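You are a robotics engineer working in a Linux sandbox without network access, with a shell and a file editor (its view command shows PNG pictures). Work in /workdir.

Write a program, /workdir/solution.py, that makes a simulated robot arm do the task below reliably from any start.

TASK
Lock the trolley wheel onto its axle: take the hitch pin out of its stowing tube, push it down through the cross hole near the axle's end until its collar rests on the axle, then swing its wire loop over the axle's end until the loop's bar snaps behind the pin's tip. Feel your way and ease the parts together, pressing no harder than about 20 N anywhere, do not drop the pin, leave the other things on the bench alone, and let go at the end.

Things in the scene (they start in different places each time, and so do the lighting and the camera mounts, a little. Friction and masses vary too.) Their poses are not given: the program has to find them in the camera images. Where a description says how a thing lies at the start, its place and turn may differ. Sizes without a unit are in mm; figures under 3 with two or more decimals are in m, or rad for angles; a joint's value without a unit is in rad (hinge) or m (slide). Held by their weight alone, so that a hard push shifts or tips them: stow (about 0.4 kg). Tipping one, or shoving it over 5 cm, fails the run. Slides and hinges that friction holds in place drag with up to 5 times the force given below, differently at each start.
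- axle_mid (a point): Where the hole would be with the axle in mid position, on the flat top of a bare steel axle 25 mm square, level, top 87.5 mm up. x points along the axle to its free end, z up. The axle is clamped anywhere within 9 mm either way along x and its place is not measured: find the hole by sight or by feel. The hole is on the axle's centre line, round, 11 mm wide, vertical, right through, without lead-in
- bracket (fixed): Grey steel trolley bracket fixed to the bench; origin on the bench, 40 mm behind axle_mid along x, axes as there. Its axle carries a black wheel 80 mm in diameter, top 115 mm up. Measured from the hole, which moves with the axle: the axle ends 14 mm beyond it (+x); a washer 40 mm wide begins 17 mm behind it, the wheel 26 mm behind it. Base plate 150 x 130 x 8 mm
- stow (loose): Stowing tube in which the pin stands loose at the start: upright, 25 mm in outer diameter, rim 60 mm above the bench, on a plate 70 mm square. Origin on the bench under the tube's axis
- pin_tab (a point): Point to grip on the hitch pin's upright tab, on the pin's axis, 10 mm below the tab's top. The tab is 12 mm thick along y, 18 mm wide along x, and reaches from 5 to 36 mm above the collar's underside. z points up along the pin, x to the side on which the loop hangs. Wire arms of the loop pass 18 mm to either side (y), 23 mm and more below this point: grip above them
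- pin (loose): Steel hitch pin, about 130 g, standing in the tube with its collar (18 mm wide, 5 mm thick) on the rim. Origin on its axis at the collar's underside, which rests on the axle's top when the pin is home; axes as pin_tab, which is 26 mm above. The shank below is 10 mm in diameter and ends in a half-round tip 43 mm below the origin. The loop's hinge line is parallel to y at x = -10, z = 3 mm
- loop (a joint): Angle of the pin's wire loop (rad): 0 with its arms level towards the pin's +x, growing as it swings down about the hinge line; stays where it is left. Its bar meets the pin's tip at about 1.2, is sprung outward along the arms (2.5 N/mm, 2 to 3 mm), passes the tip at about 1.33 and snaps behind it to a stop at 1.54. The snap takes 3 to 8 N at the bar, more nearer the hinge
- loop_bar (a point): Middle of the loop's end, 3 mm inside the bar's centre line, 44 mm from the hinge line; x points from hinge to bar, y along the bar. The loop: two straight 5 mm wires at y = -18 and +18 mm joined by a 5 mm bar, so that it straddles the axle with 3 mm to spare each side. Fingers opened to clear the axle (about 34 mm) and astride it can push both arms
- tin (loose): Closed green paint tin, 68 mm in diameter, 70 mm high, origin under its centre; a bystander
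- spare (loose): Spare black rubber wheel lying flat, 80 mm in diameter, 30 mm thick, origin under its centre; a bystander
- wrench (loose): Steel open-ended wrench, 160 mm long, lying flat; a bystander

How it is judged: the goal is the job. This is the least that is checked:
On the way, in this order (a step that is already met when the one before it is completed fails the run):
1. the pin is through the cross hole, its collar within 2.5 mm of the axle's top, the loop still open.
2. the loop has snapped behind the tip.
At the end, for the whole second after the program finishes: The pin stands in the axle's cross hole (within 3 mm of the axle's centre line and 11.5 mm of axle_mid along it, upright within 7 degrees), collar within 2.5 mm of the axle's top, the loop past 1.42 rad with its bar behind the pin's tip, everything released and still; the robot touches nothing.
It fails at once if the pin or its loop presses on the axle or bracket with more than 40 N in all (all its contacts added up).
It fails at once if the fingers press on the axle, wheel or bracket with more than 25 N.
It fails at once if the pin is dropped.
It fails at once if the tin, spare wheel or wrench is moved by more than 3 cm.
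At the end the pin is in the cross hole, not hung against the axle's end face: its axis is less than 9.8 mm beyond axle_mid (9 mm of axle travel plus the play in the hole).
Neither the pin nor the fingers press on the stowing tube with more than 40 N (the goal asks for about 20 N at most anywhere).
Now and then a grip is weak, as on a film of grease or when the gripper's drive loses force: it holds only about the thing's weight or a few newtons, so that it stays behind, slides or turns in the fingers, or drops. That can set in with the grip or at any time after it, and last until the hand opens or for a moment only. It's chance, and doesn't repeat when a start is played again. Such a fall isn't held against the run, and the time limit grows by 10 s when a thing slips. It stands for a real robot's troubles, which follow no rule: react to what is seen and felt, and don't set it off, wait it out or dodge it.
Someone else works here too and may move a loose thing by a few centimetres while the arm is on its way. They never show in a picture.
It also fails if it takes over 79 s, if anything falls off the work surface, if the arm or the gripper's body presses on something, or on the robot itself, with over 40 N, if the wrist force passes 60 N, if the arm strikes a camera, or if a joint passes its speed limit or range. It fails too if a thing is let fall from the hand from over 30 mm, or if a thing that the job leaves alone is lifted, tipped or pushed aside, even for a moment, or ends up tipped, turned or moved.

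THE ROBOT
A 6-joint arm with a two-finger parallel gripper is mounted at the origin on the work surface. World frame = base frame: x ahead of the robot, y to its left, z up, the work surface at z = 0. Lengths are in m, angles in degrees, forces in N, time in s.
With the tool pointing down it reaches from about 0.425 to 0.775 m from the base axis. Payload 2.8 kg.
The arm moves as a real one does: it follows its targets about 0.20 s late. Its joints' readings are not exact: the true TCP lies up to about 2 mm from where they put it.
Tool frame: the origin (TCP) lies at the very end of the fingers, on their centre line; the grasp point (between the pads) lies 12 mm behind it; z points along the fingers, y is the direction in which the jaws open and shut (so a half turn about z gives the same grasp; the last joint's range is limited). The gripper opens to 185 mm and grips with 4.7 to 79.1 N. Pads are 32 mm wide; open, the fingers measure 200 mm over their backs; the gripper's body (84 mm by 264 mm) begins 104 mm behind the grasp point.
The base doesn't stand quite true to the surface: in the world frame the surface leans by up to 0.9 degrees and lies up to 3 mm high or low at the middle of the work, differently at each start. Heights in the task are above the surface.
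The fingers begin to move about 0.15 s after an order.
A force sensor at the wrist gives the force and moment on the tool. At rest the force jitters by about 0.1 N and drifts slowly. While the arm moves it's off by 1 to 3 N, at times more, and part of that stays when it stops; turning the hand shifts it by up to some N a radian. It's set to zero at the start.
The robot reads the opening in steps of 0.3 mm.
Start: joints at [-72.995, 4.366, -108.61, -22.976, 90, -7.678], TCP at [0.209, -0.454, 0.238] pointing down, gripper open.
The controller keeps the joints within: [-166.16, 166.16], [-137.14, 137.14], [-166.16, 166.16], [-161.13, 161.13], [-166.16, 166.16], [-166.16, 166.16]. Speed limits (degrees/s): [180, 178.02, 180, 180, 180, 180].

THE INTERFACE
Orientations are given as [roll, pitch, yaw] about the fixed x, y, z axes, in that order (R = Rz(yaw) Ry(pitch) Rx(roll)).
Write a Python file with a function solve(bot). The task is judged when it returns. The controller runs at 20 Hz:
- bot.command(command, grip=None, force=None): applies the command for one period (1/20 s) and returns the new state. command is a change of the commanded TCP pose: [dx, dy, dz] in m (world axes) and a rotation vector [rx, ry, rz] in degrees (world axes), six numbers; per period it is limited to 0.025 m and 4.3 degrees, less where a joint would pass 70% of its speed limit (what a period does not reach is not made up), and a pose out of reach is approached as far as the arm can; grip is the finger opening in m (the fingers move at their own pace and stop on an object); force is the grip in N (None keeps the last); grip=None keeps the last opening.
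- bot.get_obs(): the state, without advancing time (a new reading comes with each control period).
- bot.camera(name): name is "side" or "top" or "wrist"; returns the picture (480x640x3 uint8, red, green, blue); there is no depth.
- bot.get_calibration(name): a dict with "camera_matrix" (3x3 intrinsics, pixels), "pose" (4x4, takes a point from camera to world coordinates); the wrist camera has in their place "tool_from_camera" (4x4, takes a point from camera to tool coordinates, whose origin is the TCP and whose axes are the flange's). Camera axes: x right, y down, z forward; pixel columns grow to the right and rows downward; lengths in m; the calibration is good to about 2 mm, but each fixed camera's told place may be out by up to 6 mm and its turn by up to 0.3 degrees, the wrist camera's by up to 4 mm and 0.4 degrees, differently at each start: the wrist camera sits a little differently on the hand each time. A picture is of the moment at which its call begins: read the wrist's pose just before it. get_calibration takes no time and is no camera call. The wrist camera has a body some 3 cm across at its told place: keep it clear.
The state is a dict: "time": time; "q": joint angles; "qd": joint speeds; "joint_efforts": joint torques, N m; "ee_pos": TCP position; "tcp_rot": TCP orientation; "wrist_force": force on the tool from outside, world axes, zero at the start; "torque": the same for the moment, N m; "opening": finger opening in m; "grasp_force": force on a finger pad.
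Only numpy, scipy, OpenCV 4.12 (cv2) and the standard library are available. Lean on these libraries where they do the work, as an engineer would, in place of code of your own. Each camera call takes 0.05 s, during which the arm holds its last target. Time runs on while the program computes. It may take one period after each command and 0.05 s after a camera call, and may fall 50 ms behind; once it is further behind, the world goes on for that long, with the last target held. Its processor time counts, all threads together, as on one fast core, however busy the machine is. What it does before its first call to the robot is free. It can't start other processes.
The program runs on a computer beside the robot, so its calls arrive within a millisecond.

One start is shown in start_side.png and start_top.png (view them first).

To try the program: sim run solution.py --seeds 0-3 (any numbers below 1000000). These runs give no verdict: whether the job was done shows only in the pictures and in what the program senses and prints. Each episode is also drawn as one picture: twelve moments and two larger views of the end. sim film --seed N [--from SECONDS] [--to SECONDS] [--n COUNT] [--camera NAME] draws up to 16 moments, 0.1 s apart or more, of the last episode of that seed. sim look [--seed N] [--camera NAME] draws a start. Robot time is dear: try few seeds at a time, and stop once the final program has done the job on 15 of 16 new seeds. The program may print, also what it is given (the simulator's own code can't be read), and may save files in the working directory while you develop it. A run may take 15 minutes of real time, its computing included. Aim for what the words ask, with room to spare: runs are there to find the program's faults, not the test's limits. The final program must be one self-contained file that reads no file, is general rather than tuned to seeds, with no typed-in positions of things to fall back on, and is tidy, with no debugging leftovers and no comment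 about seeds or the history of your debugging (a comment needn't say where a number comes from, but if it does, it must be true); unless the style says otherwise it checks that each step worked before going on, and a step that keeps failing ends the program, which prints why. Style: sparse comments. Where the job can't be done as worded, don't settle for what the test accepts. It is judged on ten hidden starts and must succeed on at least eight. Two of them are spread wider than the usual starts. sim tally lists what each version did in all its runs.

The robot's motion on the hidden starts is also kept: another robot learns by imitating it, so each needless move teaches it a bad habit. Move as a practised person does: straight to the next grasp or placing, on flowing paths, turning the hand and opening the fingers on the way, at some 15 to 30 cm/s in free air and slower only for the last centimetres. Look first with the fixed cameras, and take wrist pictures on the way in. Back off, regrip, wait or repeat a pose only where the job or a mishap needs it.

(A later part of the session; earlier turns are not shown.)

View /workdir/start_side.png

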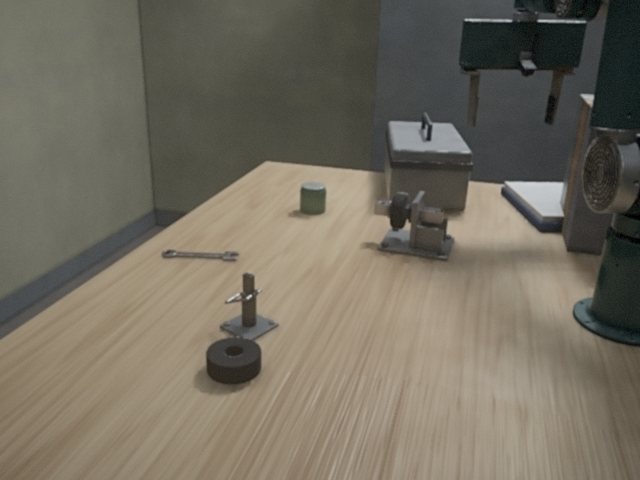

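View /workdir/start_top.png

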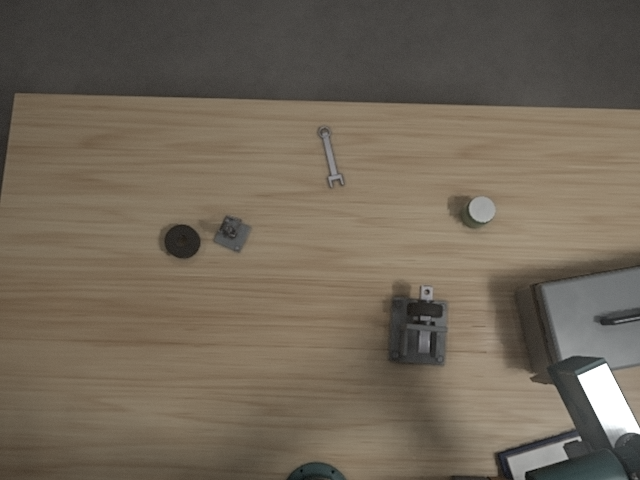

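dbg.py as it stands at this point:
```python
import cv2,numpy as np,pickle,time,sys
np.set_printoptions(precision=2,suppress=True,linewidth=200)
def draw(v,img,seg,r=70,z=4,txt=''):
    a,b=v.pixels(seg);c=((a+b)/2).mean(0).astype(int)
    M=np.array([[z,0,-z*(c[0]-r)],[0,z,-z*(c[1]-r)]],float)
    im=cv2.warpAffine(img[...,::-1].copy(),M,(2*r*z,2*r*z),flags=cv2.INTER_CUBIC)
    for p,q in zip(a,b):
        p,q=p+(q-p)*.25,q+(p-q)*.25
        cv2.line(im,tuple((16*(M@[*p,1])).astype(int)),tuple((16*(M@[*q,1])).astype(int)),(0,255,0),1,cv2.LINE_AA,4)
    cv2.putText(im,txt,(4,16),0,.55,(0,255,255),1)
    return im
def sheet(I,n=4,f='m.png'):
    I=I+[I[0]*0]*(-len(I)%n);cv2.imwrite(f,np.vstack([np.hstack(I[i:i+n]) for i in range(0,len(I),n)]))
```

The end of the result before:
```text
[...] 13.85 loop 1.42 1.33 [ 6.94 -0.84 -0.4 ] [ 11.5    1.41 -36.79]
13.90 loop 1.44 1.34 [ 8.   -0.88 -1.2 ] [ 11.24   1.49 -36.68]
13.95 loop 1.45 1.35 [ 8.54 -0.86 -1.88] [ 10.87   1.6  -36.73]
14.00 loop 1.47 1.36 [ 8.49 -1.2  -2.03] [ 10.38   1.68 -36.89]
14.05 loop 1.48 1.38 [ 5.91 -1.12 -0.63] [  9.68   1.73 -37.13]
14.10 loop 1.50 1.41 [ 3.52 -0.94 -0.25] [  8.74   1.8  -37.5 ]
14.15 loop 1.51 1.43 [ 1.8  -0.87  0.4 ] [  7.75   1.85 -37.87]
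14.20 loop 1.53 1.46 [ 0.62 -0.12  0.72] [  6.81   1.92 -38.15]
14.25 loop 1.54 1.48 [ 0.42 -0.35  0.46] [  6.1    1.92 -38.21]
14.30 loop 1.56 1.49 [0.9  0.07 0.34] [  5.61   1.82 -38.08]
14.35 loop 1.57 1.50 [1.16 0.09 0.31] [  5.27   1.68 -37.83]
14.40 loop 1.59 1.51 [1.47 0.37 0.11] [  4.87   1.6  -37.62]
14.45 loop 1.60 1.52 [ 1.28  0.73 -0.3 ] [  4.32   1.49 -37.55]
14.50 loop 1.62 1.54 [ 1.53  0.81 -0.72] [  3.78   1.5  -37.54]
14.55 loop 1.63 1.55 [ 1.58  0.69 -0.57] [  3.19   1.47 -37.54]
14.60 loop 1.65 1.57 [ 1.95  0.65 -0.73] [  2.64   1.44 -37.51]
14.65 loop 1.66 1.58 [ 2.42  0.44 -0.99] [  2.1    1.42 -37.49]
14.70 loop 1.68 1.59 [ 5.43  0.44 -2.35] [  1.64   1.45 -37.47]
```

```bash
cd /workdir; cat > plot.py <<'E'
from dbg import *
D=pickle.load(open('d/r%s.pkl'%sys.argv[1],'rb'));a,b=map(float,sys.argv[2:4])
P=np.zeros(3)
for o,(c,k) in zip(D['states'],D['cmds']):
    P+=np.array(c[:3])*1e3
    if a<=o['time']<=b: print('%.2f'%o['time'],P+[208.7,-453.9,237.7],o['ee_pos']*1e3,(o['tcp_rot']+[0,0,0])%[360,1e9,1e9]*[1,0,0]+o['tcp_rot']*[0,1,1],o['wrist_force'],o['torque'],'%.1f %.1f'%(o['opening']*1e3,o['grasp_force']))
E
python3 plot.py 1 10.6 11.9; python3 plot.py 1 14.5 15.6; python3 plot.py 1 4.2 6.2
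```

View /workdir/pics/film_4_1.png

View /workdir/m.png

```text
10.60 [564.04 -65.55  97.19] [564.37 -65.83  99.53] [180.12  -0.1   25.39] [ 1.43 10.55 -0.31] [ 1.54 -0.11  0.09] 11.9 20.0
10.65 [564.07 -65.31  96.78] [564.36 -65.87  99.13] [180.12  -0.09  25.39] [ 1.17 10.58 -0.26] [ 1.54 -0.1   0.08] 11.9 20.0
10.70 [564.09 -65.08  96.36] [564.37 -65.86  98.73] [180.12  -0.1   25.39] [ 1.11 10.51 -0.12] [ 1.54 -0.11  0.08] 11.9 20.0
10.75 [564.11 -64.85  95.96] [564.57 -65.87  98.56] [180.09  -0.13  25.39] [-2.9  11.98  7.45] [1.91 1.07 0.07] 11.9 20.0
10.80 [564.11 -64.85  95.96] [564.76 -65.91  98.56] [180.07  -0.16  25.39] [-6.52 13.32 11.78] [2.29 1.94 0.09] 11.9 20.0
10.85 [564.11 -64.85  95.96] [564.89 -65.89  98.55] [180.05  -0.2   25.35] [-8.68 13.64 15.14] [2.35 2.51 0.08] 11.9 20.1
10.90 [564.11 -64.85  95.96] [564.95 -65.92  98.52] [180.04  -0.22  25.34] [-9.54 14.08 16.29] [2.49 2.78 0.09] 11.9 20.1
10.95 [564.11 -64.85  95.96] [565.03 -65.89  98.52] [180.03  -0.23  25.33] [-10.89  14.64  18.12] [2.6  3.13 0.09] 11.9 20.1
11.00 [564.11 -64.85  95.96] [565.03 -65.91  98.5 ] [180.02  -0.24  25.32] [-11.58  14.62  18.74] [2.65 3.29 0.1 ] 11.9 20.1
11.05 [564.11 -64.85  95.96] [565.02 -65.88  98.48] [180.02  -0.24  25.32] [-11.85  14.94  19.07] [2.69 3.35 0.1 ] 11.9 20.1
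11.10 [564.11 -64.85  95.96] [565.07 -65.87  98.52] [180.01  -0.25  25.32] [-12.02  14.91  19.46] [2.72 3.41 0.1 ] 11.9 20.1
11.15 [564.11 -64.85  95.96] [565.06 -65.9   98.52] [180.01  -0.25  25.32] [-11.97  15.02  19.36] [2.72 3.39 0.09] 11.9 20.1
11.20 [564.11 -64.85  95.96] [565.06 -65.91  98.5 ] [180.01  -0.25  25.31] [-11.96  15.    19.42] [2.72 3.42 0.09] 11.9 20.1
11.25 [564.11 -64.85  95.96] [565.   -66.27  98.16] [179.97  -0.2   25.31] [1.56 6.19 0.83] [ 0.11 -0.07  0.08] 15.9 0.0
11.30 [564.11 -64.85  95.96] [564.82 -66.25  97.55] [180.01  -0.15  25.3 ] [0.91 6.12 0.07] [ 0.13 -0.03  0.08] 23.4 0.0
11.40 [569.81 -62.18  92.89] [564.58 -66.39  96.91] [180.02  -0.08  25.22] [0.86 5.4  0.12] [ 0.07 -0.01  0.08] 30.9 0.0
11.45 [574.11 -60.17  90.65] [564.45 -66.35  96.36] [180.04  -0.02  25.17] [0.82 4.24 1.15] [-0.02 -0.02  0.09] 31.5 0.0
11.50 [579.64 -57.58  88.  ] [564.21 -65.35  94.27] [180.16   0.14  25.13] [-0.54  4.64 -0.25] [0.02 0.09 0.08] 31.8 0.0
11.55 [584.47 -55.32  85.88] [565.93 -63.92  92.12] [180.19   0.26  25.12] [-4.98  4.23  8.16] [-0.33  1.34  0.08] 31.8 4.6
11.60 [588.64 -53.37  84.22] [568.9  -64.16  90.65] [179.87   0.5   25.11] [-48.     6.21  43.16] [ 0.11 12.03 -0.02] 32.1 25.5
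11.65 [592.18 -51.71  82.97] [574.   -61.51  89.47] [179.91   0.29  25.15] [-2.19  4.85 -1.51] [0.1  0.26 0.08] 32.1 0.1
11.70 [595.13 -50.33  82.04] [579.21 -59.1   87.71] [179.91   0.17  25.19] [ 0.15  5.3  -1.36] [0.07 0.01 0.08] 32.1 0.0
11.75 [597.55 -49.2   81.37] [583.87 -57.13  85.88] [179.86   0.12  25.22] [ 0.97  4.74 -0.2 ] [ 0.03 -0.04  0.08] 32.1 0.0
11.80 [599.48 -48.29  80.9 ] [587.86 -54.98  84.25] [179.9    0.09  25.24] [ 1.14  5.51 -0.23] [ 0.06 -0.04  0.08] 32.1 0.0
11.85 [600.99 -47.59  80.58] [591.26 -53.06  83.  ] [179.94   0.09  25.26] [0.61 5.2  0.32] [ 0.07 -0.04  0.08] 32.1 0.0
11.90 [602.13 -47.05  80.36] [594.24 -51.4   82.21] [179.95   0.08  25.29] [0.84 5.59 0.45] [ 0.07 -0.04  0.08] 32.1 0.0
14.50 [572.02 -61.37  49.03] [574.08 -59.94  49.57] [180.08  -0.    25.31] [ 1.76  6.64 -0.94] [ 0.33 -0.32  0.08] 32.1 0.9
14.55 [571.5  -61.62  49.02] [573.57 -60.22  49.57] [180.07   0.    25.31] [ 1.86  6.56 -0.79] [ 0.35 -0.31  0.07] 32.1 0.9
14.60 [570.98 -61.86  49.02] [573.08 -60.48  49.6 ] [180.06  -0.    25.31] [ 2.21  6.67 -0.94] [ 0.37 -0.33  0.08] 32.1 0.9
14.65 [570.47 -62.11  49.03] [572.59 -60.73  49.62] [180.06  -0.    25.32] [ 2.72  6.69 -1.21] [ 0.44 -0.47  0.08] 32.1 1.3
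14.70 [569.95 -62.35  49.04] [572.17 -60.9   49.64] [180.06  -0.02  25.32] [ 5.44  7.97 -2.57] [ 0.71 -1.09  0.09] 32.1 2.7
14.75 [569.44 -62.6   49.07] [572.02 -60.96  49.87] [180.03  -0.07  25.34] [ 7.89  9.63 -3.42] [ 1.15 -1.68  0.08] 32.1 4.2
14.80 [570.35 -62.16  49.84] [571.94 -61.    50.18] [180.    -0.12  25.37] [ 9.76 10.64 -3.86] [ 1.35 -2.17  0.08] 32.1 5.2
14.85 [572.72 -61.04  51.29] [571.86 -61.02  50.47] [179.97  -0.15  25.39] [11.2  11.05 -3.98] [ 1.43 -2.54  0.08] 32.1 5.9
14.90 [574.69 -60.1   52.42] [571.95 -61.03  50.84] [179.95  -0.18  25.39] [ 9.62 11.   -3.62] [ 1.44 -2.13  0.07] 32.1 5.2
14.95 [576.24 -59.37  53.24] [572.04 -61.08  51.13] [179.94  -0.2   25.39] [ 8.86 10.85 -3.15] [ 1.42 -1.97  0.09] 32.1 4.9
15.00 [578.16 -58.46  55.76] [571.94 -61.05  51.12] [179.99  -0.13  25.39] [ 9.32 10.72 -3.67] [ 1.42 -2.11  0.07] 32.1 5.2
15.05 [580.39 -57.4   60.  ] [572.16 -61.11  51.27] [180.07  -0.01  25.38] [ 4.74 10.11 -3.  ] [ 1.22 -1.05  0.05] 32.1 3.2
15.10 [582.82 -56.24  65.97] [572.7  -61.09  51.89] [180.14   0.13  25.29] [ 0.69  5.45 -1.06] [ 0.17 -0.07  0.08] 32.1 0.2
15.15 [585.27 -55.08  73.7 ] [573.83 -61.19  53.72] [180.14   0.27  25.2 ] [ 0.18  4.16 -1.27] [-0.02  0.02  0.08] 32.1 0.0
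15.20 [587.32 -54.11  83.11] [575.96 -60.53  57.24] [180.15   0.3   25.15] [ 0.41  4.59 -1.73] [ 0.05 -0.    0.09] 32.1 0.0
15.25 [588.84 -53.39  92.05] [578.53 -59.66  62.37] [180.13   0.27  25.16] [ 0.71  5.1  -1.11] [ 0.04 -0.03  0.07] 32.1 0.0
15.30 [589.99 -52.84 100.12] [580.98 -58.72  68.83] [180.12   0.25  25.16] [ 0.59  5.62 -1.24] [ 0.04 -0.03  0.08] 32.1 0.0
15.35 [590.85 -52.43 107.36] [583.27 -57.85  76.29] [180.09   0.21  25.17] [ 1.36  4.79 -0.33] [ 0.05 -0.02  0.08] 32.1 0.0
15.40 [591.47 -52.14 113.79] [585.41 -57.11  84.34] [180.04   0.15  25.17] [1.4  5.09 0.33] [ 0.05 -0.04  0.09] 32.1 0.0
15.45 [591.9  -51.93 119.44] [587.25 -56.51  92.42] [179.99   0.09  25.18] [0.45 5.04 0.36] [ 0.06 -0.03  0.09] 32.1 0.0
15.50 [592.2  -51.79 124.34] [588.68 -56.01 100.03] [179.96   0.04  25.19] [1.22 5.27 0.16] [ 0.06 -0.02  0.09] 32.1 0.0
15.55 [592.4  -51.69 128.53] [589.73 -55.6  107.  ] [179.94   0.01  25.18] [0.55 5.32 0.49] [ 0.05 -0.02  0.08] 32.1 0.0
15.60 [592.54 -51.63 132.05] [590.48 -55.29 113.26] [179.92  -0.01  25.18] [0.51 4.99 0.28] [ 0.05 -0.03  0.08] 32.1 0.0
4.20 [635.8  181.53  72.01] [637.03 179.68  85.5 ] [180.06  -0.06 -37.64] [1.17 1.18 0.1 ] [ 0.02 -0.02  0.02] 38.1 0.0
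4.25 [635.69 181.54  70.96] [636.87 180.06  81.9 ] [180.06  -0.05 -37.67] [ 1.21  1.04 -0.34] [ 0.03 -0.02  0.03] 38.1 0.0
4.30 [635.59 181.52  70.19] [636.5  180.36  78.68] [180.03  -0.03 -37.68] [ 1.42  1.57 -0.37] [ 0.03 -0.01  0.03] 38.1 0.0
4.35 [635.53 181.45  69.65] [636.19 180.57  76.12] [180.01  -0.   -37.69] [ 1.18  1.47 -0.09] [ 0.02 -0.01  0.03] 38.1 0.0
4.40 [635.52 181.36  69.27] [636.   180.76  74.28] [180.   -0.  -37.7] [1.01 1.52 0.11] [0.03 0.   0.03] 38.1 0.0
4.45 [635.53 181.25  69.02] [635.9  180.85  72.97] [180.   -0.  -37.7] [ 1.    1.32 -0.07] [ 0.02 -0.01  0.03] 38.1 0.0
4.50 [635.55 181.12  68.85] [635.89 180.87  72.07] [180.01  -0.01 -37.71] [1.24 1.53 0.23] [ 0.01 -0.    0.03] 38.1 0.0
4.55 [635.58 181.    68.73] [635.88 180.89  71.4 ] [180.02  -0.02 -37.71] [1.39 1.44 0.08] [ 0.01 -0.    0.03] 38.1 0.0
4.60 [635.6  180.87  68.66] [635.86 180.92  70.94] [180.02  -0.02 -37.71] [1.38 1.35 0.05] [ 0.01 -0.01  0.02] 38.1 0.0
4.65 [635.63 180.73  68.61] [635.85 180.9   70.57] [180.03  -0.02 -37.72] [1.27 1.17 0.17] [ 0.02 -0.01  0.02] 34.0 0.0
4.70 [635.66 180.6   68.58] [635.83 180.9   70.3 ] [180.03  -0.03 -37.71] [ 1.12  1.27 -0.06] [ 0.01 -0.01  0.02] 26.5 0.0
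4.75 [635.69 180.47  68.55] [635.79 180.91  70.07] [180.02  -0.02 -37.71] [1.28 1.61 0.1 ] [ 0.02 -0.01  0.03] 17.5 0.0
4.80 [635.73 180.34  68.54] [635.74 180.89  69.9 ] [180.02  -0.02 -37.72] [0.47 1.05 1.96] [-0.15  0.17  0.04] 11.9 19.9
4.85 [635.73 180.34  70.28] [635.8  180.89  69.89] [180.03  -0.03 -37.71] [0.15 0.74 2.18] [-0.22  0.29  0.03] 11.9 19.9
4.95 [635.73 180.34  80.75] [635.84 180.86  69.93] [180.03  -0.03 -37.71] [0.1  0.6  2.23] [-0.23  0.29  0.04] 11.9 19.9
5.00 [635.73 180.34  87.74] [635.71 180.85  69.92] [180.02  -0.02 -37.72] [2.62 1.06 1.92] [-0.07 -0.29  0.02] 11.9 19.9
5.05 [635.73 180.34  96.24] [633.89 180.48  70.11] [179.77   0.19 -37.72] [ 4.25 -0.03 -3.27] [-0.33 -0.95  0.03] 11.9 19.9
5.10 [635.73 180.34 104.74] [631.65 180.18  72.31] [179.49   0.46 -37.72] [ 1.19  2.45 -4.48] [ 0.15 -0.17  0.03] 11.9 20.0
5.20 [635.73 180.34 121.74] [632.34 180.28  85.67] [179.58   0.38 -37.72] [ 0.94  1.9  -0.86] [ 0.07 -0.04  0.03] 11.9 20.0
5.25 [635.73 180.34 130.24] [632.94 180.36  92.89] [179.65   0.32 -37.71] [ 1.03  1.71 -2.73] [0.   0.03 0.02] 11.9 19.9
5.30 [635.2  178.68 138.55] [632.72 180.32 100.36] [179.6    0.36 -37.72] [ 0.81  0.8  -2.12] [-0.01 -0.    0.03] 11.9 19.9
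5.35 [634.14 175.37 146.67] [632.8  180.33 108.93] [179.61   0.36 -37.71] [ 1.02  0.51 -1.81] [ 0.01 -0.03  0.02] 11.9 20.0
5.45 [629.89 162.12 162.15] [633.08 179.93 126.86] [179.76   0.22 -36.95] [ 1.74  2.01 -0.7 ] [ 0.08 -0.05  0.03] 11.9 20.0
5.50 [627.26 153.93 169.29] [632.57 178.37 134.43] [179.8    0.2  -36.11] [ 1.75  2.86 -1.28] [ 0.22 -0.09  0.01] 11.9 20.0
5.55 [624.18 144.32 175.51] [630.82 174.36 141.72] [179.74   0.28 -34.47] [ 2.19  2.76 -1.49] [ 0.18 -0.04  0.02] 11.9 19.9
5.60 [620.73 133.53 180.5 ] [629.39 168.45 150.18] [179.77   0.26 -32.3 ] [ 1.03  3.41 -2.95] [0.12 0.04 0.02] 11.9 19.9
5.70 [613.45 110.82 186.15] [627.91 153.44 168.43] [180.1   -0.15 -27.26] [ 1.24  1.31 -0.29] [-0.03 -0.04  0.05] 11.9 19.9
5.75 [609.29  97.81 188.19] [625.98 145.49 174.62] [180.16  -0.25 -24.89] [ 2.16  5.52 -0.76] [ 0.2  -0.09  0.04] 11.9 19.9
5.80 [605.47  85.91 189.54] [622.77 135.29 178.99] [180.13  -0.24 -22.04] [ 2.1   3.74 -1.1 ] [ 0.16 -0.04  0.04] 11.9 19.9
5.85 [601.66  74.01 190.55] [618.9  123.4  182.43] [180.09  -0.2  -18.86] [ 1.49  3.06 -1.25] [ 0.06 -0.    0.05] 11.9 19.9
5.95 [594.19  50.71 191.97] [610.89  99.39 187.4 ] [180.03  -0.12 -12.15] [ 0.35  1.8  -1.45] [-0.12  0.03  0.07] 11.9 19.9
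6.00 [590.21  38.29 192.29] [607.09  88.91 188.74] [180.01  -0.01  -9.24] [ 0.95  3.33 -0.37] [ 0.15 -0.03  0.05] 11.9 19.9
6.05 [586.61  27.03 192.49] [602.71  77.27 189.37] [179.98   0.15  -6.02] [ 1.83  3.19 -0.83] [0.11 0.   0.06] 11.9 19.9
6.10 [583.28  16.64 192.62] [598.46  64.79 189.97] [179.99   0.23  -2.6 ] [ 1.17  3.97 -1.23] [ 0.03 -0.02  0.06] 11.9 19.9
6.20 [577.16  -2.43 192.79] [590.75  41.14 191.1 ] [180.03   0.26   4.36] [ 0.5   3.31 -0.96] [-0.12  0.03  0.08] 11.9 19.9
```

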